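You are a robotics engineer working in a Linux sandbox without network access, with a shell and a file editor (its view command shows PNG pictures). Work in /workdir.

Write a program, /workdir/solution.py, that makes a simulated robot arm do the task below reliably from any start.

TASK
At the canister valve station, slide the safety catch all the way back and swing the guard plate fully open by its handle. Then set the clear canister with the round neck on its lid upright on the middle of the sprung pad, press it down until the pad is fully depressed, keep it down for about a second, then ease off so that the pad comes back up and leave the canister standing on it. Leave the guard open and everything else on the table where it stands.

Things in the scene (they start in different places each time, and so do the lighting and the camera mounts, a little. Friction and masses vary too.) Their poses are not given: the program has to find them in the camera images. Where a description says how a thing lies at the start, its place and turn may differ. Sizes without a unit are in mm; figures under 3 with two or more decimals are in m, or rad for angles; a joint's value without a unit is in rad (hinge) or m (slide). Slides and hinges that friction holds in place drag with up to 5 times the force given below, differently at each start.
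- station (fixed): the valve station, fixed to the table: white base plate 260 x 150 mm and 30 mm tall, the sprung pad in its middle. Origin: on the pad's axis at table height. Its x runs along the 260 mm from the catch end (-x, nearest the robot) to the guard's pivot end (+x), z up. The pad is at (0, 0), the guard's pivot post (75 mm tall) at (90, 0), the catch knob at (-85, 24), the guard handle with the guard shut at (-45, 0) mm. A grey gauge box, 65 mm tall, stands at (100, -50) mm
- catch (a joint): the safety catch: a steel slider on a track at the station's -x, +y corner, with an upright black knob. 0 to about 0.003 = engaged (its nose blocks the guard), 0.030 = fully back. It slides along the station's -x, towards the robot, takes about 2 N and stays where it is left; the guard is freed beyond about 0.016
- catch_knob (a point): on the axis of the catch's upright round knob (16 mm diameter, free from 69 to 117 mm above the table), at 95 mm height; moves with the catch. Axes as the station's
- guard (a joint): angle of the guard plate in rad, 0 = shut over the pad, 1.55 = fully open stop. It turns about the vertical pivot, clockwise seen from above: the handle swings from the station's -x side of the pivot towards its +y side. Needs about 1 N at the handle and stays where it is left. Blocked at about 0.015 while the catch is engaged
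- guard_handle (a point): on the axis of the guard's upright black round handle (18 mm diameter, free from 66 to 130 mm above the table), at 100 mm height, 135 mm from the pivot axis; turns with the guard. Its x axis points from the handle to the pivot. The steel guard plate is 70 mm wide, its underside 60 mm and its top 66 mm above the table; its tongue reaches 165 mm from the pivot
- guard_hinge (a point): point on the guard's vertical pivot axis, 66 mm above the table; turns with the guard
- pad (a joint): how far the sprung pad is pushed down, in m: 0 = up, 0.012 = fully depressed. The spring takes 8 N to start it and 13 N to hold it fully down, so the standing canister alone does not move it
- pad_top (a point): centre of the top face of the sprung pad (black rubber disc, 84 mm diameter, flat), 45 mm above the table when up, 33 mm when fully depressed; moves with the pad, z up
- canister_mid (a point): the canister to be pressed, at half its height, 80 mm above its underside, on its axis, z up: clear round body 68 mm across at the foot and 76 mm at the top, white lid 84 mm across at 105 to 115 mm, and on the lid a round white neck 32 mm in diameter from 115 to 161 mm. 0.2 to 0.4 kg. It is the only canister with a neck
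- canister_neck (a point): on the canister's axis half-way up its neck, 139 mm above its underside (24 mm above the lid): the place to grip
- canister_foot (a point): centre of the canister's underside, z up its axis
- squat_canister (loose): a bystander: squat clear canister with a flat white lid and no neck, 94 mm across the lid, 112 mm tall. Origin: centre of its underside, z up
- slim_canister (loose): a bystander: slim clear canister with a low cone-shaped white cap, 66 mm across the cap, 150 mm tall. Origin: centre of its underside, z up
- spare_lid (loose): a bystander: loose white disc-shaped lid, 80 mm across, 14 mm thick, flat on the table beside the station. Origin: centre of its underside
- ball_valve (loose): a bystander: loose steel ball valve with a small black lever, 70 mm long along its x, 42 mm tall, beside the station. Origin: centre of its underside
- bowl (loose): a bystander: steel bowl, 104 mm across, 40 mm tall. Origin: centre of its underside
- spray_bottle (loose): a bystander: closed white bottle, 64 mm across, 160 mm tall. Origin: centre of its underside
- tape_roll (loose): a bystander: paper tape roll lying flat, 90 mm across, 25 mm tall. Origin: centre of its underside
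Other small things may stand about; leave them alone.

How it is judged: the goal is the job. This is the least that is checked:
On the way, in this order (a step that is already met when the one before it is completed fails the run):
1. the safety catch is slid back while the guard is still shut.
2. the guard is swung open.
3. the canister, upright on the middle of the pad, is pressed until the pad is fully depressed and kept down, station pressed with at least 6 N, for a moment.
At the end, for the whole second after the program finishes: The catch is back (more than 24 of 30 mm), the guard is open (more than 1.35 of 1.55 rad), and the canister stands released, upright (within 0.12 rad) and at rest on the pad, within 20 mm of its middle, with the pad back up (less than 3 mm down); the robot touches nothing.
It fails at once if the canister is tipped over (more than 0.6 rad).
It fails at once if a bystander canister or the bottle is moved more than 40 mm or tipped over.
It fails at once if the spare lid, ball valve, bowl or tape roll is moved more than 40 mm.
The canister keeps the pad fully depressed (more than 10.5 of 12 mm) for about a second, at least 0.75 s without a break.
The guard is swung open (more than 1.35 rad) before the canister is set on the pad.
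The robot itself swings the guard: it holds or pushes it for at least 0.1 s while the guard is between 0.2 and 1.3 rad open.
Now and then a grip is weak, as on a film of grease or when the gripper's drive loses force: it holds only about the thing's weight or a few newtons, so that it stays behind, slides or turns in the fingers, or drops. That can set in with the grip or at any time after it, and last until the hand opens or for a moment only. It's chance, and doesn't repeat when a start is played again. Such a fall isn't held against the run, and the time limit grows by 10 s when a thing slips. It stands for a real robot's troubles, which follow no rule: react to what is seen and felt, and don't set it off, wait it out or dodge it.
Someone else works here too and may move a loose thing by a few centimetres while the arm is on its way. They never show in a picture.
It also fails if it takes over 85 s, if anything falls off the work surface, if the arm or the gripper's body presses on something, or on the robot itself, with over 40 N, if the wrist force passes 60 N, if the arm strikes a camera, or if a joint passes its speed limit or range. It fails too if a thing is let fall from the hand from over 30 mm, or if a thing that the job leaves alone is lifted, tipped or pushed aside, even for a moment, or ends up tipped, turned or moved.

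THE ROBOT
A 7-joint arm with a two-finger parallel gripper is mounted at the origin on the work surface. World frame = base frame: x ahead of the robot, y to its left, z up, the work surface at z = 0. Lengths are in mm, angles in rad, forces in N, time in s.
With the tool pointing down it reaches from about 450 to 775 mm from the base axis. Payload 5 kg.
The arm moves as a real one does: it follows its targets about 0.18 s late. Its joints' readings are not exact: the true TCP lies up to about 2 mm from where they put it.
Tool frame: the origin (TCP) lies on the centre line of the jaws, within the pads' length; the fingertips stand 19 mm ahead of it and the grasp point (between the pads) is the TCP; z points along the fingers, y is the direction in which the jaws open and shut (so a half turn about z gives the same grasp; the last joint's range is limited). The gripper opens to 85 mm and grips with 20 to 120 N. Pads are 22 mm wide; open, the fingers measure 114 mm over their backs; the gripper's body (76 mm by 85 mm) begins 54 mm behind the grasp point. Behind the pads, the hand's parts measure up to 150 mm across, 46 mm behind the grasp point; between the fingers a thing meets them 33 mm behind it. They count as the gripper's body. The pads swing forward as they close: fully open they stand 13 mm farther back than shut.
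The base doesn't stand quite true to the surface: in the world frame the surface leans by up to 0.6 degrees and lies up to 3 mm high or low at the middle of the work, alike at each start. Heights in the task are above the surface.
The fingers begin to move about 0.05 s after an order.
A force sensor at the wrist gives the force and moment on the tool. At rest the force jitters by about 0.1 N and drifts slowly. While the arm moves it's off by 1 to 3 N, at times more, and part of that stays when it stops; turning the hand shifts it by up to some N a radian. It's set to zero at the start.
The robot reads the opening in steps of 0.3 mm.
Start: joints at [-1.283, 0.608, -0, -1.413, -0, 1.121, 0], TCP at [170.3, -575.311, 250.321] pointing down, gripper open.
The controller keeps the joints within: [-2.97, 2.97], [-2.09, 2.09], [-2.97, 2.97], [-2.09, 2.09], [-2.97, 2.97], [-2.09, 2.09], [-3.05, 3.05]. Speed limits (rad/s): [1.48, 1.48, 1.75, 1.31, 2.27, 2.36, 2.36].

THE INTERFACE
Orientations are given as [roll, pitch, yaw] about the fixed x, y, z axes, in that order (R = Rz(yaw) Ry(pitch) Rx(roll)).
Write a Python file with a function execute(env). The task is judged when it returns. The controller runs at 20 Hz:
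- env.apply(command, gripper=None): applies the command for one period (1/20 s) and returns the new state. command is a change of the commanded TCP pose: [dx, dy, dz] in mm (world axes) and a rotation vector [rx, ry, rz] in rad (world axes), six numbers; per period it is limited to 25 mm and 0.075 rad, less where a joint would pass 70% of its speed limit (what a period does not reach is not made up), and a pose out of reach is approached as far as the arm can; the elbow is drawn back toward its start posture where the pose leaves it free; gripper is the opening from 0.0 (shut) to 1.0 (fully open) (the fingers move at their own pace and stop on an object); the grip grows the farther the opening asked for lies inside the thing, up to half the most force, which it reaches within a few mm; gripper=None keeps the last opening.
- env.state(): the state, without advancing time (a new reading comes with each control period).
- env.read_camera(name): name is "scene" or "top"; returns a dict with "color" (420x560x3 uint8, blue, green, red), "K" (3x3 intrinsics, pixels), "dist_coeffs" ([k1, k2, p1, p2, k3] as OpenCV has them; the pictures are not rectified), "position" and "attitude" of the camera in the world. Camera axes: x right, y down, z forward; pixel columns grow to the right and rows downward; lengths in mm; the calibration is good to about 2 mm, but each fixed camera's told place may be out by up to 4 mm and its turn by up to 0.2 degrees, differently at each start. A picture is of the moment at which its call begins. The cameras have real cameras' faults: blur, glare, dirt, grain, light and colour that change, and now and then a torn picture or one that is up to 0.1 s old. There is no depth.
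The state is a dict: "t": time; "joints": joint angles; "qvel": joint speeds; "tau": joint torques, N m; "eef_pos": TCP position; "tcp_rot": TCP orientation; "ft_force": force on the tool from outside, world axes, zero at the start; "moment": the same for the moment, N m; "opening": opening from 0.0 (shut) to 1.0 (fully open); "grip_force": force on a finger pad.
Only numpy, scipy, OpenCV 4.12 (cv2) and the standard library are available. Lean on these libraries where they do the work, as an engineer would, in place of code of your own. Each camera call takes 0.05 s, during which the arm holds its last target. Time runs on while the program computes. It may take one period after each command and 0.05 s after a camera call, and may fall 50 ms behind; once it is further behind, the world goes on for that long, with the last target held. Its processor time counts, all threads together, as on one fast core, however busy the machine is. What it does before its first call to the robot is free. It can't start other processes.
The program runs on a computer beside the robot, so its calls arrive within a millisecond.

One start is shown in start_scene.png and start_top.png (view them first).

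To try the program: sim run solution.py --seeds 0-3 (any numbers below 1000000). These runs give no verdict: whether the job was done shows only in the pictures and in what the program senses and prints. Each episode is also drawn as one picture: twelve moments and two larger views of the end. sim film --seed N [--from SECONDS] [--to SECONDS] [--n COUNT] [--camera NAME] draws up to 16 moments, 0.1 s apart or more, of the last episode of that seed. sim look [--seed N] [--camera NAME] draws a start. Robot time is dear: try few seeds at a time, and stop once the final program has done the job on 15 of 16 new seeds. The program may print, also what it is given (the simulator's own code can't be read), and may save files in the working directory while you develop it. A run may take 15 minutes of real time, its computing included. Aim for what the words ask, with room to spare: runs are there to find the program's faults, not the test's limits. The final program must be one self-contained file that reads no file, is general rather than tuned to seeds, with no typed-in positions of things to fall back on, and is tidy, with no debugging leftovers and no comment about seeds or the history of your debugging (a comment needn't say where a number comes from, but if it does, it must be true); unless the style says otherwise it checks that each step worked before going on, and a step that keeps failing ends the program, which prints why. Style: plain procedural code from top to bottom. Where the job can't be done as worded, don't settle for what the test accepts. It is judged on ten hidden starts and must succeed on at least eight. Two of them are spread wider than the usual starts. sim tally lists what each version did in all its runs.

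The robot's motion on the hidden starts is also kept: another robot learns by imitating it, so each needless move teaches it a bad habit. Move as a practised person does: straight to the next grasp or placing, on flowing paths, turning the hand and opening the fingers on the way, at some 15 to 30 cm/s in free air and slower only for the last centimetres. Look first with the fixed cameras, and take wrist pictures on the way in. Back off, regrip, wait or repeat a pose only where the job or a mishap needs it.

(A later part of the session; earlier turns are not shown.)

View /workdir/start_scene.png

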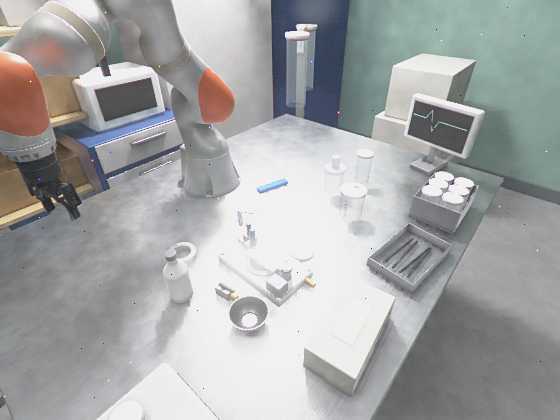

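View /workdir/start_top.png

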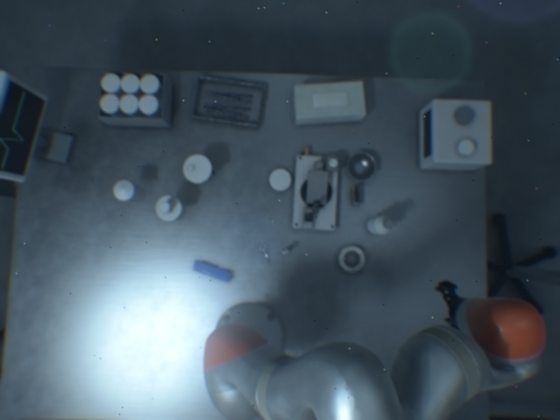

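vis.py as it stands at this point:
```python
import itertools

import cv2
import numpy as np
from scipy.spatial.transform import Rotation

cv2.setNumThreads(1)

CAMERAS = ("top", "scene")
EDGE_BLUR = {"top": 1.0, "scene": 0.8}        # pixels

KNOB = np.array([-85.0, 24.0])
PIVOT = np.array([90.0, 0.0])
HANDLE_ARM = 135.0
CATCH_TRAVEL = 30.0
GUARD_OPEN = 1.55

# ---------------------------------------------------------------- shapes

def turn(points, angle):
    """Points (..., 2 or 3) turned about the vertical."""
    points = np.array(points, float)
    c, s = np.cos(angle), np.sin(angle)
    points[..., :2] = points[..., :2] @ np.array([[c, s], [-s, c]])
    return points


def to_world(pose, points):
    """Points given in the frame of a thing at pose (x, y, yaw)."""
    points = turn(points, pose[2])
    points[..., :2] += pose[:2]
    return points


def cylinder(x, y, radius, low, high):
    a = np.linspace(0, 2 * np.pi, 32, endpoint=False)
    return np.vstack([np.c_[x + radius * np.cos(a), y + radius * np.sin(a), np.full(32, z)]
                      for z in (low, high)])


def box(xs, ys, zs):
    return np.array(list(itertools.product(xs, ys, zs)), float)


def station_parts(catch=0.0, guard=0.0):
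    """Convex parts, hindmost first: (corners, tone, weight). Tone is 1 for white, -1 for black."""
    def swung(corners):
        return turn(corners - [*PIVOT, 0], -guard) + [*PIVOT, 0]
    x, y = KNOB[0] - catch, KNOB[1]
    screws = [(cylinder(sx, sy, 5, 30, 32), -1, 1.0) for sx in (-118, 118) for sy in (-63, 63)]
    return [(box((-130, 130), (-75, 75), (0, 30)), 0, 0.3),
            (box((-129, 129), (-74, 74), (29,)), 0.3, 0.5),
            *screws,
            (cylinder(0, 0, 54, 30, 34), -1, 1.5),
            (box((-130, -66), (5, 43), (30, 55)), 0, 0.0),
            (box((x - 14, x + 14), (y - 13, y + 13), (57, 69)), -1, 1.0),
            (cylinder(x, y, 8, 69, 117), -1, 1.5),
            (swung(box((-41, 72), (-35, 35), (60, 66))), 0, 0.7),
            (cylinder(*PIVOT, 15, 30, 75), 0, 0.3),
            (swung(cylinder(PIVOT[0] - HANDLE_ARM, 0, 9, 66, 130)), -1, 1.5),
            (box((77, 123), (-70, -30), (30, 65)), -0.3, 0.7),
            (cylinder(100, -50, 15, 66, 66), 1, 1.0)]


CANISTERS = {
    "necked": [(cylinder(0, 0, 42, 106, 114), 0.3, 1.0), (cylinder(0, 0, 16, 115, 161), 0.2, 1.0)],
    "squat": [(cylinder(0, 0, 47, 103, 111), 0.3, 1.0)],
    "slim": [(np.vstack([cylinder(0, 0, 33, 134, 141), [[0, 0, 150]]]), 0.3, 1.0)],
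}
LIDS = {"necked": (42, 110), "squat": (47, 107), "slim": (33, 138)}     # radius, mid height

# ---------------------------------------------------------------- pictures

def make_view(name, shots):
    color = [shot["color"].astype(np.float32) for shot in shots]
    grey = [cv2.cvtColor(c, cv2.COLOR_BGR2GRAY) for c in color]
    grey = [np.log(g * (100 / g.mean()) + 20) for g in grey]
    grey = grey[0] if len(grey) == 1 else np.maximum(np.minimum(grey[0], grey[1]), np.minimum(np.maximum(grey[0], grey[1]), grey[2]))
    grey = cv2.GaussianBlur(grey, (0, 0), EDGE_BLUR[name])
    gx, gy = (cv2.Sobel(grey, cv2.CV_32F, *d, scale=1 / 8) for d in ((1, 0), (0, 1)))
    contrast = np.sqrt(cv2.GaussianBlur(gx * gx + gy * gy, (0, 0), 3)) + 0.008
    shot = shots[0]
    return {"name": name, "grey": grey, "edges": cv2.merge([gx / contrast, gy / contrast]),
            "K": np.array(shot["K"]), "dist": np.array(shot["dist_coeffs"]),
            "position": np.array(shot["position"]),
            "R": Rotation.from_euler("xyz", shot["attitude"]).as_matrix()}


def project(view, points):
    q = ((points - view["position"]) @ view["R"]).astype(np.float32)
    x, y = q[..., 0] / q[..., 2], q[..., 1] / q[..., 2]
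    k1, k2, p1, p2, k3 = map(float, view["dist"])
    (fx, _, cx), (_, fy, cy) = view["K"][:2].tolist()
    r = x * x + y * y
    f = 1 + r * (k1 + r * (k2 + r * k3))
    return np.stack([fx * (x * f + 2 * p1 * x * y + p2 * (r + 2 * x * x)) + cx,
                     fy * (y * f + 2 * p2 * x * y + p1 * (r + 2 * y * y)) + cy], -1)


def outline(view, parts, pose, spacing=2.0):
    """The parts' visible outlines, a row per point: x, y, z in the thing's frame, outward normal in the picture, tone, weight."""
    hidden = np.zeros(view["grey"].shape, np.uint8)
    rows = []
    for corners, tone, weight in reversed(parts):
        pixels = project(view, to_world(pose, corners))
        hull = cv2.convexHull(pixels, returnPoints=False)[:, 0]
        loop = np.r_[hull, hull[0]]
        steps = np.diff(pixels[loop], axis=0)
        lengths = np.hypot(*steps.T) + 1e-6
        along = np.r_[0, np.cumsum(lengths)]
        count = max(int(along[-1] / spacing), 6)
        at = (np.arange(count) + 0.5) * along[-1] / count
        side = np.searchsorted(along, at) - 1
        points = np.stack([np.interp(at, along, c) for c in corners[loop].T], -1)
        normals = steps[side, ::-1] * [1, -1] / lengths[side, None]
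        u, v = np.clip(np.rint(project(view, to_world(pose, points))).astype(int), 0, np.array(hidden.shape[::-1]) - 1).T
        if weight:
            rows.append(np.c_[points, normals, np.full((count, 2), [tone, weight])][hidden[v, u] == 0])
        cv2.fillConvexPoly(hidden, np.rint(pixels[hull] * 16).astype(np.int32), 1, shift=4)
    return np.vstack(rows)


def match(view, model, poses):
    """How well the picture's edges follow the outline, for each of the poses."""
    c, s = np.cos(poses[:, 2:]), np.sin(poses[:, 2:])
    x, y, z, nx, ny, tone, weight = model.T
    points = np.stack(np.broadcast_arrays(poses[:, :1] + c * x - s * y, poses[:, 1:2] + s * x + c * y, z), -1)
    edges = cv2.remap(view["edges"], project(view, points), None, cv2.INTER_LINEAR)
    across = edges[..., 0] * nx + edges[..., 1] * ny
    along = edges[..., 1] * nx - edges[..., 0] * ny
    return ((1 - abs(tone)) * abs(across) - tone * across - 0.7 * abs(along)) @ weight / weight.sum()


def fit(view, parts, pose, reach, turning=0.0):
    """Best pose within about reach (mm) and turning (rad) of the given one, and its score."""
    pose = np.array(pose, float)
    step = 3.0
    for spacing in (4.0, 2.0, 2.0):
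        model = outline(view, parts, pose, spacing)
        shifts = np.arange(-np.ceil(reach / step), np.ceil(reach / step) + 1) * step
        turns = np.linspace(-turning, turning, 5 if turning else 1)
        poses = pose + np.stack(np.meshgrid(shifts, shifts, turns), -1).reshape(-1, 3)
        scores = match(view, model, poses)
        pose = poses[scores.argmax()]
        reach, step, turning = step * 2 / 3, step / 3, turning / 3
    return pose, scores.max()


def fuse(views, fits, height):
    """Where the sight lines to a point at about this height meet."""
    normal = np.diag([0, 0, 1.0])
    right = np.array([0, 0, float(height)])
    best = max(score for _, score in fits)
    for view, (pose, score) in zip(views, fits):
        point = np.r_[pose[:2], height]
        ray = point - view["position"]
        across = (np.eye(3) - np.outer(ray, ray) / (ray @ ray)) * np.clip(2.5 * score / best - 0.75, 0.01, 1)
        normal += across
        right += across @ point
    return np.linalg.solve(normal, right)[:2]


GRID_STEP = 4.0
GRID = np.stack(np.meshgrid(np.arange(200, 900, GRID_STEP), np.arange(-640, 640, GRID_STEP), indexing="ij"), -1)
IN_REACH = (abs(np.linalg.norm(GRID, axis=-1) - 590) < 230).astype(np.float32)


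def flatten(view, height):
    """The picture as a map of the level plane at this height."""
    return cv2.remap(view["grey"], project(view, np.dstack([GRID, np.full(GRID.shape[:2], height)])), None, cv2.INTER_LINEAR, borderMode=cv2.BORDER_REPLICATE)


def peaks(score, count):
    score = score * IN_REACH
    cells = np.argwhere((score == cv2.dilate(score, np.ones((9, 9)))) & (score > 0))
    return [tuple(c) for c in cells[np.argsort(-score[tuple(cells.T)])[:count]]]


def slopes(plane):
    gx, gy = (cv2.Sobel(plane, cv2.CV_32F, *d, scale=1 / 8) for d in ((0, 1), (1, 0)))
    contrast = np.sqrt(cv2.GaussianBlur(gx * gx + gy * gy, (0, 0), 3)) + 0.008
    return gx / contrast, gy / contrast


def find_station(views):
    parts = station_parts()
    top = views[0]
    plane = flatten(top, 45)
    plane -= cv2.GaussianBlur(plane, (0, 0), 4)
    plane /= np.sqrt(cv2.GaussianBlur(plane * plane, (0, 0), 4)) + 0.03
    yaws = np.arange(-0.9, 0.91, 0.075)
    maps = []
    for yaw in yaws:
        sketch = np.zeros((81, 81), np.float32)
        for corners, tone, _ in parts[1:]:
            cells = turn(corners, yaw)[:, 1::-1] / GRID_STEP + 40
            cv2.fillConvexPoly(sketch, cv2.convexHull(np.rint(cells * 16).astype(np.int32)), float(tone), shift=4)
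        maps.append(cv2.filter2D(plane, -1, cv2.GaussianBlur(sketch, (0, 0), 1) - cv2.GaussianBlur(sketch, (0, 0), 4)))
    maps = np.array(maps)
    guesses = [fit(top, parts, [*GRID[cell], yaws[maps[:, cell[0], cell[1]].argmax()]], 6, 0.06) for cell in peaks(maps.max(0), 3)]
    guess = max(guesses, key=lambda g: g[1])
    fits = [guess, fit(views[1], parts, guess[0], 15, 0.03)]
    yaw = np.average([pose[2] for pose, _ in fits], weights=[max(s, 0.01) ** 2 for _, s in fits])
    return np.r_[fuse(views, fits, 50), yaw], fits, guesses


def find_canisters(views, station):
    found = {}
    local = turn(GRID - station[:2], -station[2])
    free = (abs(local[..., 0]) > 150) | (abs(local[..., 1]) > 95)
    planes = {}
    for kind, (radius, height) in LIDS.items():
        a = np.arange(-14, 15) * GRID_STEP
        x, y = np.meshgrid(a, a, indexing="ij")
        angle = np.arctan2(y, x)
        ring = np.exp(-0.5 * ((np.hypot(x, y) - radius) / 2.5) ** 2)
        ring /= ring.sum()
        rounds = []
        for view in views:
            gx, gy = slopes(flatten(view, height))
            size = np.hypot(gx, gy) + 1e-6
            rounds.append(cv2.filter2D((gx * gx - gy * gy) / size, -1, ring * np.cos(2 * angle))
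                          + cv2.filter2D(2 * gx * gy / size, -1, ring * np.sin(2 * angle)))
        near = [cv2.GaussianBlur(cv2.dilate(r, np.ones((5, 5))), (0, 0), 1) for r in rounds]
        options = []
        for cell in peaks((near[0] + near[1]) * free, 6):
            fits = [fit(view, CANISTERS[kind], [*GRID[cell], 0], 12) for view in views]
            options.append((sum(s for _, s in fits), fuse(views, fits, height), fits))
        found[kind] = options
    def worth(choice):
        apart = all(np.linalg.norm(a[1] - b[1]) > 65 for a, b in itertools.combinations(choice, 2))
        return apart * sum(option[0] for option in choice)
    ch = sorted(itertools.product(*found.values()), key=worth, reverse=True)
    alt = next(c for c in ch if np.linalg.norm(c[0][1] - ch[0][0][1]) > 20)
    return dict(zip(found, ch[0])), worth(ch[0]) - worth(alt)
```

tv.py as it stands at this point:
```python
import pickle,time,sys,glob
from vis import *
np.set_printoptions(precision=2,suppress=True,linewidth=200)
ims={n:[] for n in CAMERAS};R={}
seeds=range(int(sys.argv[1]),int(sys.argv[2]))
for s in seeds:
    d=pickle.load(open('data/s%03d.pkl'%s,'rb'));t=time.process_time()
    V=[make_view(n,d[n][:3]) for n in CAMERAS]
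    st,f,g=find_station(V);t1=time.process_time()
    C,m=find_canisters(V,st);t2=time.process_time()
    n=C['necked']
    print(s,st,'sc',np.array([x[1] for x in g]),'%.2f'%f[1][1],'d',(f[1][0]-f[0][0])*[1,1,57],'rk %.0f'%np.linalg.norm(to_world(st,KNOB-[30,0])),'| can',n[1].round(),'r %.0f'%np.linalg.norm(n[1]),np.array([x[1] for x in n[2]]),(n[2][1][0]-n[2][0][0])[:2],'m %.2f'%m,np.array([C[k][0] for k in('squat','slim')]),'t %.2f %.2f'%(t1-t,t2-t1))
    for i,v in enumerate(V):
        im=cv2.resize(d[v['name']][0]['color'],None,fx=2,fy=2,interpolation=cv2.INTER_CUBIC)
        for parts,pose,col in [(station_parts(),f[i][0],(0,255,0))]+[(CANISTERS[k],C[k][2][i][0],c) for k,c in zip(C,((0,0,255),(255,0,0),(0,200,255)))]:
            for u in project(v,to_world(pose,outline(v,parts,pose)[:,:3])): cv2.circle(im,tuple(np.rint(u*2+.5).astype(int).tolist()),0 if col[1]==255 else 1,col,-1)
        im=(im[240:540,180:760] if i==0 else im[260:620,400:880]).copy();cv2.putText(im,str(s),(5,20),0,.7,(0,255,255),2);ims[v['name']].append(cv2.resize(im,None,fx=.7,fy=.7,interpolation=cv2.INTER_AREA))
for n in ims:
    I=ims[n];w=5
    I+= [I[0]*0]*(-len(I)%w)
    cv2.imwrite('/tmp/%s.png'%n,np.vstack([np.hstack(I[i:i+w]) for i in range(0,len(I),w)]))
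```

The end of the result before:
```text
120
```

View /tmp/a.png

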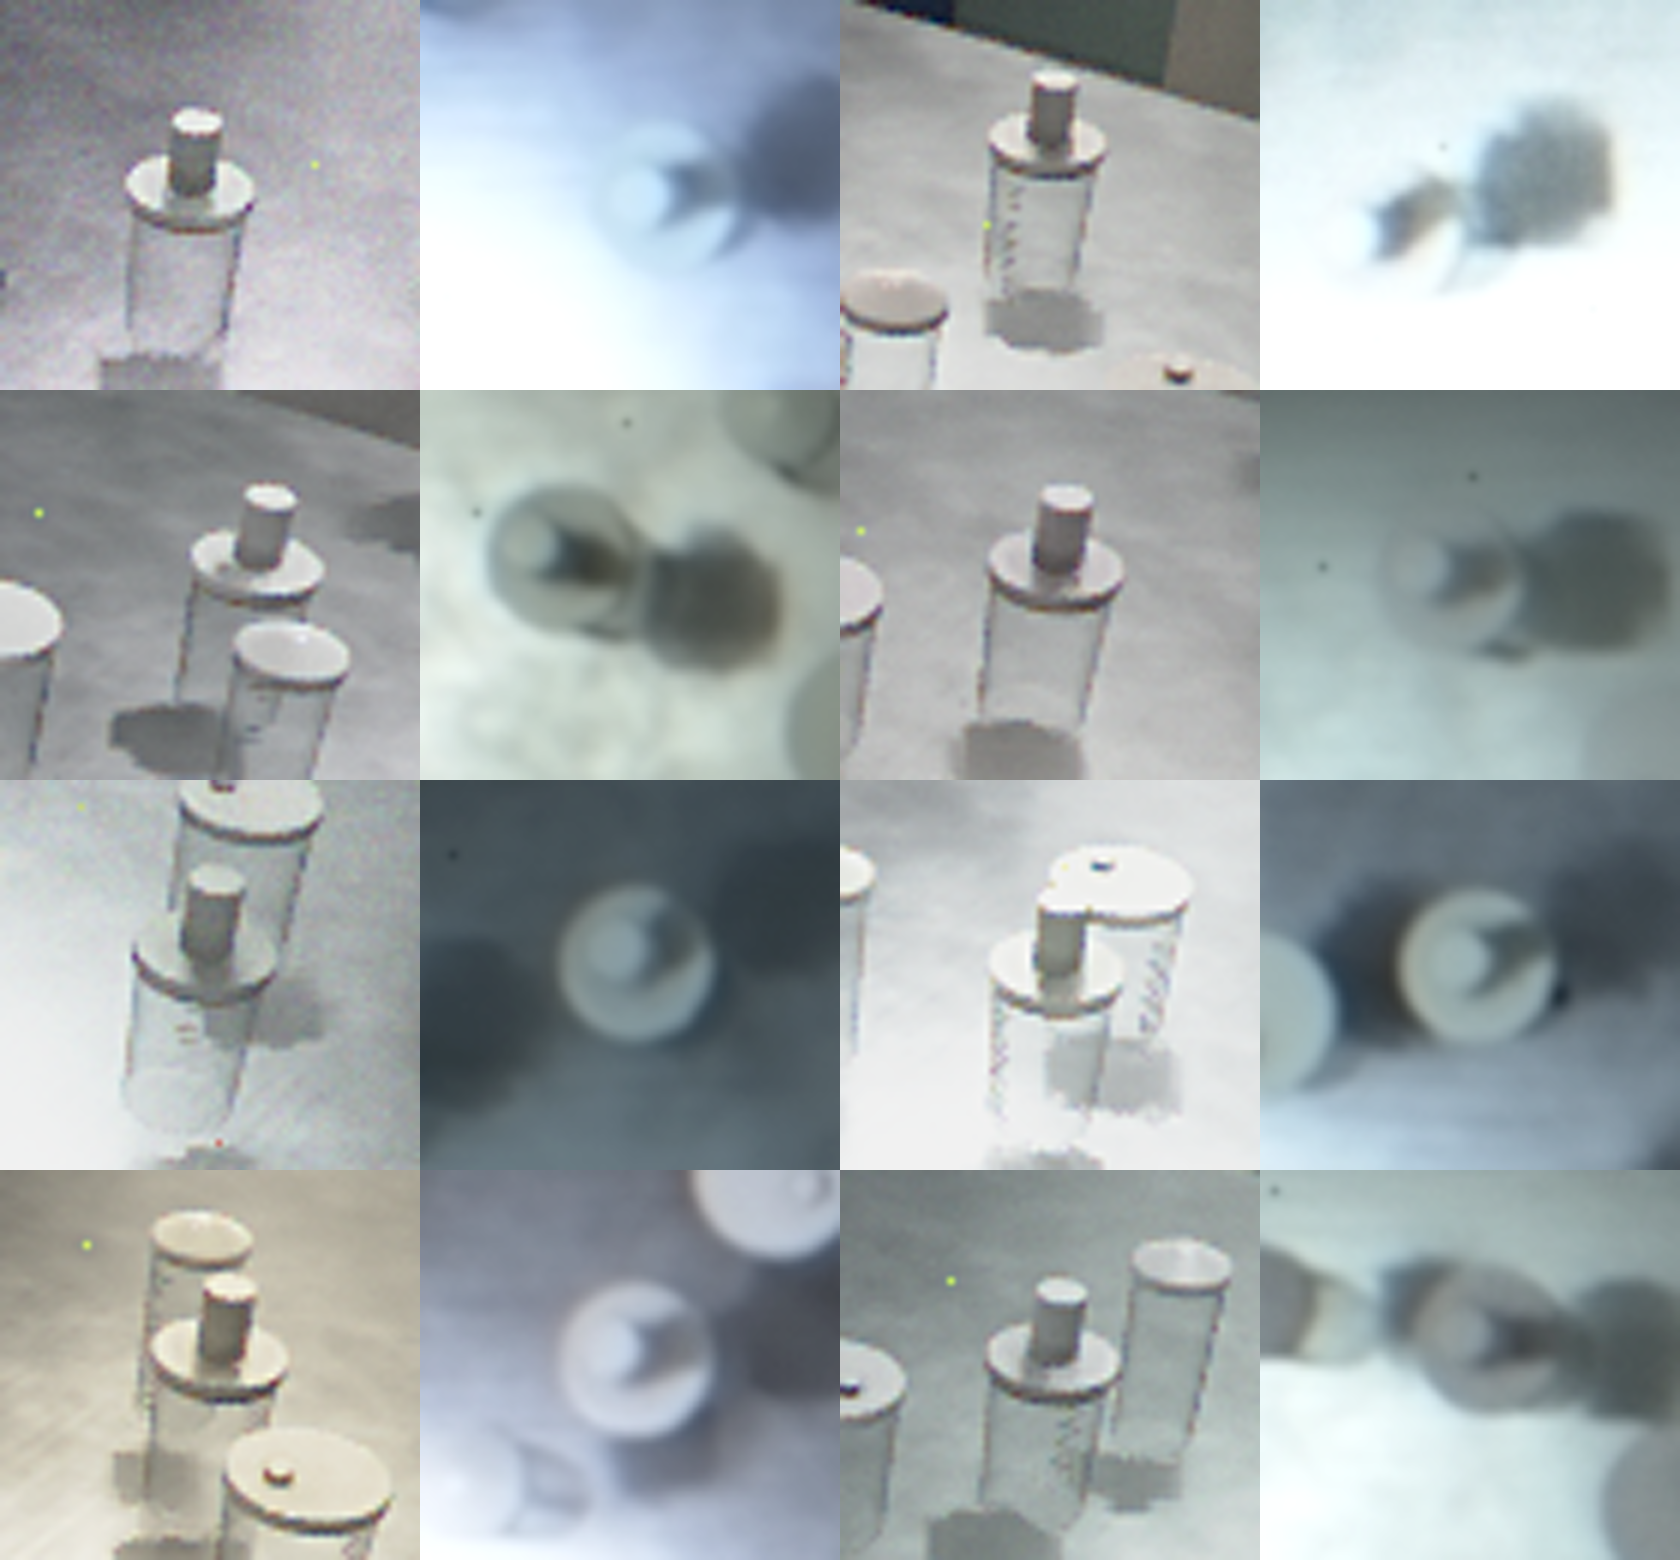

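```bash
cd /workdir; python3 - <<'E'
s=open('vis.py').read()
a=s.index('CANISTERS = {');b=s.index('# ---------------------------------------------------------------- pictures')
s=s[:a]+'''LIDS = {"necked": (42, 105, 115), "squat": (47, 102, 112), "slim": (33, 134, 143)}     # radius, underside, top


def canister_looks(kind):
    """The opaque parts of a canister: lit from the front (all white) and from behind (dark sides)."""
    drums = [LIDS[kind]] + [(16, 115, 161)] * (kind == "necked")
    front = [(cylinder(0, 0, r, low + 1, high - 1), 0.4, 1.0) for r, low, high in drums]
    behind = []
    for r, low, high in drums:
        behind += [(cylinder(0, 0, r, low, high), -0.5, 1.0), (cylinder(0, 0, r - 1, high, high), 0.5, 1.0)]
    return front, behind


'''+s[b:]
s=s.replace('''        cv2.fillConvexPoly(hidden, np.rint(pixels[hull] * 16).astype(np.int32), 1, shift=4)
''','''        cv2.fillConvexPoly(hidden, np.rint(pixels[hull] * 16).astype(np.int32), 1, shift=4)
''')
s=s.replace('''def find_canisters''','''def fit_canister(view, kind, xy, reach):
    return max((fit(view, parts, [*xy, 0], reach) for parts in canister_looks(kind)), key=lambda f: f[1])


def find_canisters''')
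s=s.replace("for kind, (radius, height) in LIDS.items():","for kind, (radius, _, top) in LIDS.items():\n        height = top - 3")
s=s.replace('''        for cell in peaks((near[0] + near[1]) * free, 6):
            fits = [fit(view, CANISTERS[kind], [*GRID[cell], 0], 12) for view in views]
            options.append((sum(s for _, s in fits), fuse(views, fits, height), fits))''','''        for cell in peaks((near[0] + near[1]) * free, 6) + peaks(near[1] * free, 6):
            fits = [fit_canister(view, kind, GRID[cell], 12) for view in views]
            options.append((0.6 * fits[0][1] + fits[1][1], fuse(views, fits, height), fits))''')
open('vis.py','w').write(s)
s=open('tv.py').read().replace('CANISTERS[k]','canister_looks(k)[0]').replace("print(s,st,","R[s]=(st,f,C);print(s,st,").replace("np.array([x[1] for x in g])","'%.2f'%f[0][1]")+"pickle.dump(R,open('/tmp/R.pkl','wb'))\n"
open('tv.py','w').write(s)
E
export OMP_NUM_THREADS=1 OPENBLAS_NUM_THREADS=1; python3 tv.py 0 120
```

```text
0 [ 499.   -139.87   -0.24] sc 0.78 0.69 d [-10.     3.    -0.19] rk 403 | can [575. 192.] r 606 [0.91 0.69] [-8.33  3.  ] m 0.67 [1.72 1.17] t 0.15 0.32
1 [538.32 -21.26   0.23] sc 0.78 0.84 d [ 5.   -7.    0.38] rk 422 | can [400. 449.] r 601 [0.82 0.91] [-0.33 -2.67] m 0.80 [2.03 2.13] t 0.15 0.33
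2 [ 484.62 -260.72   -0.2 ] sc 0.74 0.85 d [-6.33  3.    0.1 ] rk 433 | can [651. 184.] r 676 [0.44 0.9 ] [-8.67  0.  ] m 0.68 [2.02 1.59] t 0.14 0.32
3 [ 517.5  -183.72    0.04] sc 0.80 0.85 d [-0.33  2.67  0.19] rk 434 | can [555. 362.] r 662 [0.07 0.98] [-2.    4.33] m 0.46 [2.16 1.38] t 0.13 0.31
4 [ 543.53 -163.37   -0.21] sc 0.77 0.85 d [-1.33  4.    0.19] rk 451 | can [579. 155.] r 599 [0.98 0.96] [-6.33 10.67] m 0.90 [2.24 2.22] t 0.14 0.32
5 [ 571.75 -137.19   -0.11] sc 0.79 0.63 d [ 0.33 -0.67  0.1 ] rk 471 | can [ 366. -410.] r 550 [0.14 0.43] [19.67  5.67] m 0.10 [1.8  1.62] t 0.13 0.31
6 [ 548.2  -177.77   -0.06] sc 0.67 0.81 d [1.33 3.   0.  ] rk 459 | can [417. 437.] r 605 [0.91 1.04] [-1.33  6.  ] m 1.02 [2.15 2.17] t 0.12 0.30
7 [572.79 -55.87  -0.14] sc 0.67 0.80 d [ 0.67  4.67 -0.19] rk 462 | can [625. 286.] r 688 [0.54 1.05] [-1.    5.33] m 0.83 [2.31 2.34] t 0.13 0.30
8 [ 544.4  -131.      0.15] sc 0.74 0.81 d [ 6.   -0.33  0.1 ] rk 445 | can [393. 328.] r 512 [0.82 0.91] [ 5.33 -7.  ] m 0.97 [2.08 2.01] t 0.14 0.31
9 [ 532.23 -240.93    0.14] sc 0.77 0.76 d [-7.67  3.    0.57] rk 476 | can [ 271. -371.] r 459 [0.87 0.06] [12.  4.] m 0.06 [1.57 1.16] t 0.14 0.31
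10 [ 547.98 -148.69   -0.17] sc 0.81 0.65 d [3.   3.67 0.38] rk 451 | can [428. 181.] r 465 [0.9  0.83] [1.33 1.67] m 0.91 [2.14 2.17] t 0.15 0.30
11 [530.29 -84.51  -0.23] sc 0.70 0.80 d [ 0.33 -1.67 -0.47] rk 425 | can [506. 213.] r 549 [0.98 0.78] [ 2.   -6.67] m 0.94 [1.97 1.91] t 0.13 0.31
12 [564.81  49.58  -0.16] sc 0.74 0.77 d [ 4.67 -5.33  0.19] rk 464 | can [606. 289.] r 672 [0.75 1.13] [ 1.33 -7.67] m 1.09 [2.35 1.95] t 0.14 0.32
13 [518.76 -58.08  -0.12] sc 0.70 0.76 d [-3.67 -0.67 -0.29] rk 408 | can [501. 270.] r 570 [0.11 0.97] [-2. -4.] m 0.53 [1.29 1.23] t 0.12 0.30
14 [ 460.83 -216.48    0.18] sc 0.67 0.85 d [0.   1.33 0.19] rk 404 | can [515. 233.] r 565 [0.86 1.2 ] [-3.67  3.  ] m 1.19 [2.4 2.3] t 0.13 0.31
15 [ 581.75 -108.7    -0.23] sc 0.62 0.85 d [ 1.33 -1.67  0.1 ] rk 479 | can [553. 243.] r 604 [0.78 1.16] [-0.67 -0.67] m 1.14 [2.37 2.38] t 0.13 0.30
16 [ 526.6  -186.77   -0.08] sc 0.75 0.78 d [5.   5.33 0.29] rk 442 | can [620. 276.] r 679 [0.98 1.11] [3.   6.33] m 1.15 [2.39 2.34] t 0.12 0.28
17 [ 532.28 -158.38   -0.06] sc 0.81 0.66 d [ 7.   -5.33 -0.1 ] rk 438 | can [471. 200.] r 512 [0.72 0.68] [  6.   -10.33] m 0.72 [1.04 1.25] t 0.12 0.30
18 [ 488.15 -154.04   -0.21] sc 0.74 0.79 d [ 5.   -1.   -0.29] rk 395 | can [411. 235.] r 473 [0.89 1.01] [2.67 2.  ] m 0.93 [2.1  2.27] t 0.11 0.29
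19 [556.1  -47.17  -0.22] sc 0.74 0.75 d [-4.33 -0.67  0.1 ] rk 449 | can [479. 256.] r 543 [0.92 1.15] [-7.33  2.67] m 1.06 [2.28 2.36] t 0.12 0.29
20 [ 500.3  -152.29    0.01] sc 0.72 0.81 d [ 2.67  2.   -0.38] rk 406 | can [512. 208.] r 553 [0.96 0.92] [1. 1.] m 1.10 [2.11 2.17] t 0.12 0.29
21 [526.7   -4.88  -0.2 ] sc 0.67 0.67 d [-5.33 -0.33 -0.19] rk 421 | can [635. 275.] r 692 [0.09 1.  ] [-8.  8.] m 0.46 [2.24 2.02] t 0.11 0.29
22 [ 581.32 -186.03    0.07] sc 0.73 0.88 d [-1.    4.67 -0.09] rk 495 | can [652. 277.] r 709 [0.26 1.  ] [-4.67  8.  ] m 0.57 [2.1 1.7] t 0.12 0.29
23 [ 555.49 -145.71   -0.19] sc 0.59 0.81 d [0.   4.67 0.47] rk 458 | can [457. 433.] r 630 [0.87 1.18] [-3.67  3.67] m 1.15 [2.39 2.23] t 0.11 0.27
24 [ 508.93 -238.14    0.01] sc 0.77 0.82 d [ 4.   -5.67  0.  ] rk 449 | can [557. 355.] r 660 [0.16 0.84] [  6.67 -14.  ] m 0.31 [1.36 1.1 ] t 0.11 0.28
25 [ 466.92 -207.49   -0.06] sc 0.71 0.83 d [ 4.67 -4.33 -0.47] rk 395 | can [426. 449.] r 619 [0.92 1.16] [ 6.33 -6.  ] m 1.12 [2.38 1.88] t 0.12 0.28
26 [559.78 -94.87   0.11] sc 0.78 0.87 d [5.67 3.33 0.47] rk 451 | can [409. 299.] r 507 [0.94 1.03] [1.   4.33] m 1.01 [2.24 2.24] t 0.11 0.29
27 [ 483.53 -271.18   -0.08] sc 0.65 0.77 d [-1.    5.33  0.38] rk 441 | can [369. 238.] r 439 [0.72 1.14] [-1.67  3.33] m 0.99 [2.12 2.07] t 0.12 0.28
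28 [ 525.32 -129.69   -0.23] sc 0.72 0.81 d [ 3.33 -0.33 -0.29] rk 426 | can [608. 179.] r 634 [0.61 1.13] [ 2.   -1.67] m 0.89 [2.26 2.01] t 0.11 0.29
29 [ 494.86 -130.3    -0.12] sc 0.76 0.78 d [ 6.33 -2.33 -0.38] rk 395 | can [697. 159.] r 715 [0.18 0.82] [ 8. -5.] m 0.30 [2.   1.57] t 0.11 0.29
30 [ 533.49 -219.75    0.04] sc 0.66 0.78 d [ 5.    1.   -0.09] rk 463 | can [541. 160.] r 564 [0.69 1.11] [ 4.67 -1.33] m 1.01 [2.32 2.28] t 0.13 0.30
31 [ 516.25 -178.65   -0.01] sc 0.76 0.88 d [-9.67  1.33 -0.19] rk 430 | can [576. 245.] r 626 [0.94 0.86] [-14.     6.33] m 0.93 [2.15 2.21] t 0.12 0.29
32 [503.53   5.86  -0.09] sc 0.73 0.80 d [-2.   -5.   -0.38] rk 393 | can [ 341. -337.] r 479 [0.9  0.05] [11. -2.] m 0.18 [1.1  1.16] t 0.13 0.32
33 [ 533.38 -189.36   -0.12] sc 0.80 0.64 d [ 1.67  0.33 -0.09] rk 449 | can [631. 270.] r 686 [0.95 0.82] [-3.67  6.33] m 0.70 [2.08 2.07] t 0.12 0.30
34 [ 579.19 -108.95    0.08] sc 0.74 0.87 d [0.33 4.   0.19] rk 472 | can [443. 392.] r 591 [0.93 1.18] [-2.33  4.67] m 1.17 [2.36 2.34] t 0.12 0.29
35 [ 479.76 -174.4     0.23] sc 0.81 0.88 d [ 0.33 -3.    0.19] rk 403 | can [637. 239.] r 680 [0.98 0.87] [-2.33 -2.  ] m 0.92 [2.15 2.23] t 0.12 0.29
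36 [532.08 -94.59  -0.05] sc 0.68 0.75 d [ 4.    3.67 -0.66] rk 423 | can [563. 363.] r 670 [0.87 1.19] [2.33 2.  ] m 1.03 [2.35 2.17] t 0.12 0.30
37 [ 512.3  -191.62    0.1 ] sc 0.83 0.78 d [ 4.33  2.33 -0.19] rk 434 | can [527. 276.] r 595 [0.7  0.85] [ 7.   -5.67] m 0.67 [1.78 1.01] t 0.13 0.31
38 [ 454.32 -239.53    0.07] sc 0.67 0.87 d [-2.67 -5.67  0.09] rk 405 | can [520. 186.] r 553 [0.77 1.14] [-3.33 -7.67] m 1.03 [2.35 2.19] t 0.12 0.28
39 [512.65 -71.69  -0.1 ] sc 0.59 0.81 d [ 5.    5.   -0.19] rk 402 | can [526. 357.] r 635 [0.87 1.19] [4.67 2.33] m 1.11 [2.45 2.15] t 0.12 0.29
40 [ 483.64 -199.63   -0.22] sc 0.77 0.66 d [ 5.33  8.   -0.1 ] rk 406 | can [541. 181.] r 570 [0.79 0.82] [5.   9.67] m 0.70 [1.37 1.42] t 0.12 0.30
41 [543.41 -97.48   0.17] sc 0.64 0.90 d [2.33 0.67 0.29] rk 436 | can [492. 278.] r 565 [0.97 0.78] [0.33 2.33] m 0.73 [2.24 2.32] t 0.11 0.27
42 [ 544.96 -191.5     0.1 ] sc 0.72 0.82 d [ 1.    2.   -0.09] rk 464 | can [554. 332.] r 646 [0.69 1.19] [-0.67 -0.33] m 0.95 [2.23 1.99] t 0.12 0.28
43 [ 462.73 -252.27    0.17] sc 0.80 0.69 d [-0.67  5.33  0.  ] rk 426 | can [362. 365.] r 514 [0.84 0.86] [-7.33 15.33] m 0.77 [2.15 2.29] t 0.12 0.28
44 [ 562.61 -118.9     0.24] sc 0.73 0.83 d [0.67 3.   0.1 ] rk 462 | can [551. 346.] r 650 [0.22 0.77] [1.67 1.67] m 0.32 [1.66 1.43] t 0.12 0.28
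45 [532.61 -36.49   0.17] sc 0.79 0.86 d [-8.67  8.    0.19] rk 416 | can [534. 288.] r 606 [0.89 0.82] [-12.33  13.33] m 0.70 [2.15 1.97] t 0.12 0.29
46 [ 564.42 -209.44    0.06] sc 0.76 0.82 d [1.33 2.   0.  ] rk 488 | can [468. 481.] r 672 [0.97 0.98] [-0.33  5.  ] m 0.95 [2.25 2.31] t 0.11 0.28
47 [ 585.03 -139.83   -0.19] sc 0.67 0.85 d [-5.67 -5.33  0.38] rk 486 | can [636. 189.] r 663 [0.2 0.9] [-9.    0.33] m 0.49 [2.21 1.97] t 0.12 0.29
48 [ 581.55 -190.85    0.1 ] sc 0.77 0.85 d [-1.67  2.67 -0.09] rk 498 | can [ 362. -336.] r 494 [0.83 0.11] [ -7.33 -14.67] m 0.10 [1.61 1.39] t 0.12 0.29
49 [ 578.51 -131.41    0.06] sc 0.76 0.85 d [-1.    3.    0.19] rk 476 | can [417. 377.] r 563 [0.64 1.02] [-5.33  1.67] m 0.89 [2.17 1.59] t 0.11 0.27
50 [564.51  16.78   0.24] sc 0.77 0.86 d [ 3.67  8.   -0.1 ] rk 447 | can [416. 369.] r 556 [0.97 1.12] [0.33 8.  ] m 1.23 [2.3  2.03] t 0.10 0.26
51 [ 558.41 -277.43   -0.13] sc 0.76 0.52 d [-5.33 -8.33  0.47] rk 507 | can [ 273. -322.] r 423 [0.84 0.11] [-9.67  6.67] m 0.13 [1.81 1.64] t 0.11 0.27
52 [ 529.87 -111.79   -0.25] sc 0.70 0.73 d [-0.33  5.67  0.19] rk 429 | can [417. 194.] r 460 [1.01 1.17] [-0.67  5.67] m 1.24 [2.38 2.21] t 0.11 0.27
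53 [ 521.96 -168.56    0.22] sc 0.73 0.86 d [ 1.   11.    0.38] rk 439 | can [488. 321.] r 584 [0.86 1.17] [-2. 17.] m 1.24 [2.38 2.2 ] t 0.11 0.26
54 [ 526.63 -131.33    0.04] sc 0.75 0.83 d [ 2.33  3.   -0.76] rk 426 | can [544. 278.] r 611 [0.88 0.99] [1.67 2.  ] m 0.93 [2.17 2.23] t 0.10 0.26
55 [517.09  30.59  -0.13] sc 0.76 0.77 d [ 5.67 -2.33  0.  ] rk 412 | can [368. 380.] r 529 [0.8  0.83] [ 5.33 -8.33] m 0.79 [2.06 1.78] t 0.11 0.27
56 [ 576.69 -120.32    0.12] sc 0.79 0.79 d [1.33 7.67 0.09] rk 473 | can [435. 164.] r 465 [0.73 0.75] [1.67 4.33] m 0.78 [2.12 2.11] t 0.11 0.27
57 [ 591.63 -191.3    -0.08] sc 0.81 0.68 d [-2.   -2.    0.09] rk 504 | can [389. 320.] r 504 [0.73 0.79] [  1.33 -10.  ] m 0.66 [1.74 1.89] t 0.12 0.27
58 [565.04  42.12  -0.14] sc 0.72 0.78 d [-2.67  2.   -0.1 ] rk 462 | can [594. 302.] r 666 [0.98 1.04] [-4.67  3.67] m 0.98 [2.26 2.34] t 0.11 0.26
59 [ 545.31 -170.54   -0.06] sc 0.79 0.83 d [-5.33  2.    0.  ] rk 454 | can [438. 251.] r 505 [0.85 1.07] [-9.67  4.  ] m 1.05 [1.62 2.12] t 0.11 0.26
60 [ 455.21 -314.53    0.25] sc 0.61 0.80 d [-2.67  1.67  0.1 ] rk 465 | can [606. 313.] r 682 [0.96 1.1 ] [-3.67 -0.67] m 1.00 [2.37 2.35] t 0.11 0.27
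61 [548.59  -9.93   0.11] sc 0.64 0.87 d [0.67 5.67 0.38] rk 432 | can [448. 231.] r 504 [0.74 0.98] [-3.    7.33] m 0.82 [2.08 2.01] t 0.12 0.29
62 [ 552.92 -125.5    -0.1 ] sc 0.64 0.72 d [9.33 0.   0.1 ] rk 450 | can [508. 203.] r 547 [0.87 0.83] [5.33 4.  ] m 0.78 [2.16 2.03] t 0.13 0.30
63 [566.67 -93.85   0.  ] sc 0.76 0.81 d [ 9.67  8.   -0.19] rk 457 | can [583. 200.] r 617 [0.14 0.96] [2.   6.67] m 0.40 [2.16 2.23] t 0.12 0.29
64 [ 525.   -106.31   -0.08] sc 0.76 0.67 d [-6.33 -6.33  0.09] rk 419 | can [561. 275.] r 625 [0.87 0.89] [ -6.67 -12.33] m 0.94 [1.96 1.7 ] t 0.12 0.29
65 [ 520.28 -162.29   -0.13] sc 0.67 0.78 d [-5.    2.67  0.38] rk 428 | can [638. 113.] r 648 [0.74 1.21] [-9.67  5.67] m 1.23 [2.38 2.33] t 0.12 0.30
66 [ 557.57 -124.27    0.06] sc 0.77 0.82 d [ 5.   -1.67 -0.76] rk 454 | can [522. 137.] r 540 [1.03 1.02] [ 3.67 -1.33] m 1.10 [2.33 2.26] t 0.12 0.30
67 [ 450.61 -287.77   -0.1 ] sc 0.82 0.68 d [ 0.33 -7.33  0.  ] rk 422 | can [444. 282.] r 526 [0.34 0.85] [  4.33 -20.33] m 0.63 [1.86 1.21] t 0.12 0.29
68 [ 531.15 -160.19    0.07] sc 0.66 0.72 d [-5.67  1.33  0.29] rk 439 | can [475. 324.] r 575 [0.9 1.1] [-7. -1.] m 1.25 [2.2  2.05] t 0.14 0.30
69 [546.32 -47.16   0.12] sc 0.71 0.89 d [-4.33  7.    0.67] rk 431 | can [560. 318.] r 644 [0.93 1.19] [-9.  9.] m 1.17 [2.41 2.37] t 0.13 0.31
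70 [ 498.51 -193.52    0.24] sc 0.66 0.82 d [2.   3.33 0.66] rk 429 | can [530. 281.] r 600 [1.02 0.79] [-2.67  5.67] m 0.82 [2.13 2.37] t 0.13 0.30
71 [ 480.85 -233.44    0.07] sc 0.79 0.87 d [ 6.   -1.    0.09] rk 424 | can [413. 265.] r 491 [0.06 0.87] [-0.67  6.33] m 0.34 [1.2  1.51] t 0.13 0.30
72 [ 581.29 -195.     -0.19] sc 0.74 0.79 d [-6.33  0.    0.29] rk 496 | can [508.  77.] r 514 [0.54 0.89] [-10.67  -1.33] m 0.65 [1.53 2.05] t 0.11 0.28
73 [ 559.83 -217.5     0.25] sc 0.62 0.79 d [-2.67  3.    0.1 ] rk 495 | can [503. 118.] r 517 [0.68 1.16] [-4.67  0.67] m 1.14 [2.39 2.18] t 0.12 0.30
74 [ 464.54 -212.72    0.08] sc 0.74 0.81 d [ 5.67  3.33 -0.29] rk 400 | can [359. 266.] r 447 [0.2  0.91] [4.67 2.67] m 0.45 [1.36 1.59] t 0.12 0.30
75 [ 423.36 -295.79    0.1 ] sc 0.70 0.85 d [-1.33  4.   -0.38] rk 417 | can [428. 294.] r 519 [0.9  1.16] [-1.67 10.  ] m 1.31 [2.31 2.32] t 0.12 0.29
76 [563.78  34.6    0.11] sc 0.78 0.79 d [ 0.67  4.33 -0.19] rk 449 | can [431. 457.] r 628 [0.98 1.12] [-4.  9.] m 1.21 [2.23 2.19] t 0.12 0.28
77 [ 557.32 -222.98   -0.07] sc 0.73 0.76 d [-1.33 -1.33  0.09] rk 484 | can [ 337. -386.] r 512 [0.9  0.15] [-0.33  4.  ] m 0.24 [1.12 1.03] t 0.12 0.28
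78 [533.13  32.19   0.17] sc 0.65 0.87 d [-10.    -3.    -0.38] rk 417 | can [384. 445.] r 588 [0.04 0.83] [14.67 10.33] m 0.26 [1.44 1.24] t 0.11 0.29
79 [ 492.24 -125.77   -0.23] sc 0.77 0.79 d [ 7.67 -3.33 -0.38] rk 393 | can [506. 160.] r 530 [0.94 1.17] [ 6.67 -8.  ] m 1.04 [2.34 2.43] t 0.12 0.28
80 [ 522.67 -199.65    0.05] sc 0.68 0.84 d [-2.33 -3.67  0.19] rk 445 | can [503. 456.] r 679 [0.97 1.21] [-5.   -8.33] m 1.17 [2.39 2.3 ] t 0.12 0.28
81 [ 503.44 -241.87    0.06] sc 0.72 0.80 d [ 6.33 -3.    0.09] rk 448 | can [524. 475.] r 707 [0.99 0.94] [  5.67 -10.  ] m 1.01 [2.1  1.91] t 0.11 0.29
82 [575.78 -66.83   0.24] sc 0.71 0.88 d [ 4.   -2.33  0.19] rk 464 | can [433. 269.] r 510 [0.69 1.2 ] [ 1.67 -6.  ] m 0.99 [2.11 2.12] t 0.11 0.28
83 [ 491.76 -276.41   -0.09] sc 0.81 0.67 d [-8.33 -1.33 -0.29] rk 450 | can [518. 379.] r 642 [0.84 0.81] [-12.67   8.33] m 0.61 [2.07 2.06] t 0.11 0.28
84 [ 532.31 -126.6     0.19] sc 0.72 0.82 d [-1.67 -3.    0.  ] rk 433 | can [501. 442.] r 668 [1.02 1.23] [-3.   -9.67] m 1.12 [2.4  2.37] t 0.11 0.27
85 [ 545.6  -190.53   -0.01] sc 0.64 0.83 d [7.   3.67 0.19] rk 462 | can [411. 215.] r 464 [0.72 1.19] [1.33 5.  ] m 0.93 [2.38 2.23] t 0.12 0.28
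86 [ 571.52 -166.44   -0.06] sc 0.78 0.63 d [5.33 2.67 0.09] rk 478 | can [ 302. -369.] r 477 [ 0.86 -0.01] [-21.     9.67] m 0.12 [1.28 1.51] t 0.12 0.31
87 [544.74 -56.73  -0.  ] sc 0.72 0.65 d [ 4.33 -3.33 -0.76] rk 431 | can [ 298. -364.] r 471 [0.81 0.05] [-4.67  4.33] m 0.17 [1.48 1.02] t 0.12 0.30
88 [ 544.81 -135.62    0.1 ] sc 0.69 0.80 d [ 0.33  0.   -0.1 ] rk 445 | can [448.  77.] r 454 [0.87 1.1 ] [-2.   -0.33] m 1.01 [2.4  2.34] t 0.12 0.30
89 [515.28 -81.07  -0.24] sc 0.75 0.83 d [-2.    0.67  0.1 ] rk 410 | can [420. 141.] r 443 [0.54 0.91] [-1.33 -5.  ] m 0.66 [1.27 1.25] t 0.11 0.29
90 [539.58  20.25  -0.03] sc 0.68 0.80 d [1.   4.   0.38] rk 428 | can [690. 180.] r 713 [0.84 0.91] [-2.    8.67] m 0.81 [2.15 1.99] t 0.12 0.29
91 [562.04  59.64  -0.1 ] sc 0.74 0.67 d [-3.67 -0.33 -0.57] rk 460 | can [360. 301.] r 469 [0.11 0.88] [-5.33  0.33] m 0.51 [1.22 1.33] t 0.11 0.29
92 [ 511.21 -307.01   -0.08] sc 0.80 0.87 d [-3.    3.67  0.19] rk 483 | can [483. 144.] r 504 [0.08 1.  ] [-10.67   9.33] m 0.48 [2.21 1.59] t 0.12 0.28
93 [563.   -77.04  -0.03] sc 0.74 0.81 d [-0.33  7.33  0.19] rk 451 | can [388. 449.] r 593 [0.64 1.08] [-3.33  9.67] m 0.93 [1.57 1.76] t 0.12 0.28
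94 [510.46  34.03  -0.22] sc 0.73 0.74 d [-8.    5.67  0.19] rk 412 | can [416. 294.] r 509 [0.54 0.75] [-9.    5.67] m 0.46 [2.09 1.46] t 0.11 0.29
95 [526.83  -5.37  -0.06] sc 0.77 0.69 d [ 7.33  0.67 -0.09] rk 414 | can [679. 137.] r 693 [0.92 1.01] [3. 3.] m 1.08 [2.03 2.06] t 0.11 0.29
96 [561.77 -19.47   0.01] sc 0.79 0.81 d [-0.67  3.33 -0.09] rk 447 | can [418. 354.] r 548 [0.19 0.81] [0.33 2.33] m 0.28 [1.59 1.53] t 0.12 0.29
97 [522.8  -58.69   0.25] sc 0.78 0.71 d [ 1.33 -0.67  0.1 ] rk 410 | can [648. 283.] r 707 [0.84 0.91] [-0.33 -8.  ] m 0.84 [1.4  1.29] t 0.11 0.28
98 [514.89  37.97  -0.1 ] sc 0.75 0.77 d [-2.    3.33 -0.29] rk 410 | can [408. 393.] r 566 [0.91 1.19] [-2.33  4.67] m 1.30 [2.32 1.74] t 0.11 0.29
99 [ 490.84 -214.97    0.24] sc 0.79 0.73 d [-1.    4.67  0.1 ] rk 433 | can [439. 255.] r 507 [0.34 0.82] [-0.67  3.67] m 0.44 [2.03 1.91] t 0.12 0.29
100 [588.17 -94.58  -0.22] sc 0.79 0.74 d [ 3.    8.33 -0.29] rk 483 | can [658. 197.] r 687 [0.88 0.83] [3.67 6.67] m 0.79 [1.95 1.72] t 0.11 0.29
101 [ 471.77 -241.24    0.05] sc 0.68 0.77 d [ 0.67  1.67 -0.09] rk 420 | can [514. 145.] r 535 [1.01 1.02] [-3.33  3.67] m 1.15 [2.28 2.33] t 0.12 0.29
102 [560.48 -12.22  -0.1 ] sc 0.70 0.75 d [-7.33 -0.33  0.19] rk 449 | can [503. 169.] r 531 [0.95 1.14] [-11.   2.] m 1.14 [2.38 2.39] t 0.12 0.30
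103 [ 466.84 -292.3     0.18] sc 0.76 0.73 d [  0.67 -13.33   0.1 ] rk 454 | can [462. 215.] r 510 [0.92 0.96] [ -3. -13.] m 0.96 [2.22 2.14] t 0.13 0.30
104 [541.09 -66.39  -0.19] sc 0.81 0.78 d [ 7.33 -2.33 -0.19] rk 433 | can [552. 351.] r 654 [0.98 1.09] [ 6.   -3.33] m 1.24 [2.28 2.32] t 0.13 0.30
105 [561.19 -55.02   0.01] sc 0.70 0.83 d [-12.    -2.33   0.38] rk 447 | can [418. 283.] r 505 [0.52 1.01] [-18.   1.] m 0.74 [1.66 1.57] t 0.13 0.31
106 [ 545.65 -220.51   -0.01] sc 0.77 0.75 d [-3.33  4.    0.28] rk 473 | can [654. 290.] r 716 [0.6 0.9] [-6.67  3.33] m 0.63 [1.21 1.33] t 0.13 0.31
107 [506.13 -96.59   0.12] sc 0.68 0.80 d [3.67 2.67 0.29] rk 399 | can [420. 182.] r 458 [0.84 0.94] [-0.33  3.67] m 0.80 [2.12 2.17] t 0.13 0.29
108 [ 554.12 -203.74   -0.07] sc 0.69 0.84 d [-2.33  4.   -0.47] rk 473 | can [512. 257.] r 573 [0.76 1.14] [-4.    3.67] m 0.96 [2.03 2.3 ] t 0.13 0.32
109 [ 570.48 -185.49   -0.08] sc 0.74 0.82 d [ 2.33 12.33 -0.19] rk 482 | can [504. 335.] r 605 [1.05 0.98] [-1.67 16.67] m 1.20 [2.21 2.05] t 0.13 0.30
110 [ 577.23 -110.83   -0.  ] sc 0.67 0.79 d [14.   -2.67  0.  ] rk 470 | can [521. 179.] r 551 [0.89 1.15] [14. -7.] m 1.10 [2.36 2.34] t 0.12 0.31
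111 [ 516.83 -114.47    0.08] sc 0.76 0.78 d [-1.    7.67  0.19] rk 413 | can [456. 207.] r 500 [1.12 1.08] [-5.    7.33] m 1.30 [2.25 2.27] t 0.13 0.31
112 [513.16 -46.65  -0.24] sc 0.68 0.82 d [ 0.33 -5.33 -0.1 ] rk 407 | can [559. 246.] r 611 [0.65 0.98] [-2. -6.] m 0.77 [1.84 2.3 ] t 0.12 0.29
113 [ 563.53 -263.02    0.06] sc 0.76 0.89 d [-7.    0.67  0.38] rk 510 | can [577. 311.] r 655 [0.95 1.  ] [-10.67   3.33] m 0.91 [2.29 2.27] t 0.13 0.30
114 [ 568.54 -212.34    0.11] sc 0.75 0.90 d [-0.33 14.    0.29] rk 494 | can [458. 166.] r 487 [0.31 0.83] [-10.67  19.67] m 0.45 [1.45 1.45] t 0.13 0.31
115 [ 464.85 -208.63    0.16] sc 0.65 0.82 d [ 4.33 -6.33 -0.1 ] rk 403 | can [414. 121.] r 431 [0.85 1.06] [ 1.   -5.33] m 1.04 [2.23 2.34] t 0.13 0.30
116 [ 482.17 -171.17    0.23] sc 0.79 0.72 d [ 3.33 -0.67 -0.19] rk 404 | can [521. 167.] r 548 [0.82 0.83] [ 3.33 -6.67] m 0.77 [1.87 1.55] t 0.12 0.30
117 [ 513.75 -201.88   -0.07] sc 0.66 0.87 d [ 0.33 -3.33  0.19] rk 435 | can [431. 337.] r 547 [0.8 1.2] [-5.33 -0.33] m 1.10 [2.39 2.36] t 0.12 0.29
118 [517.08 -23.93  -0.14] sc 0.72 0.64 d [-1.33 -5.67  0.  ] rk 407 | can [594. 217.] r 633 [0.84 0.78] [ -1.33 -12.33] m 0.67 [1.36 1.31] t 0.13 0.30
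119 [542.03  20.45  -0.18] sc 0.72 0.69 d [-1.33 -6.   -0.29] rk 438 | can [535. 253.] r 592 [0.96 1.04] [-4.33 -3.33] m 1.04 [2.27 2.26] t 0.12 0.30
```

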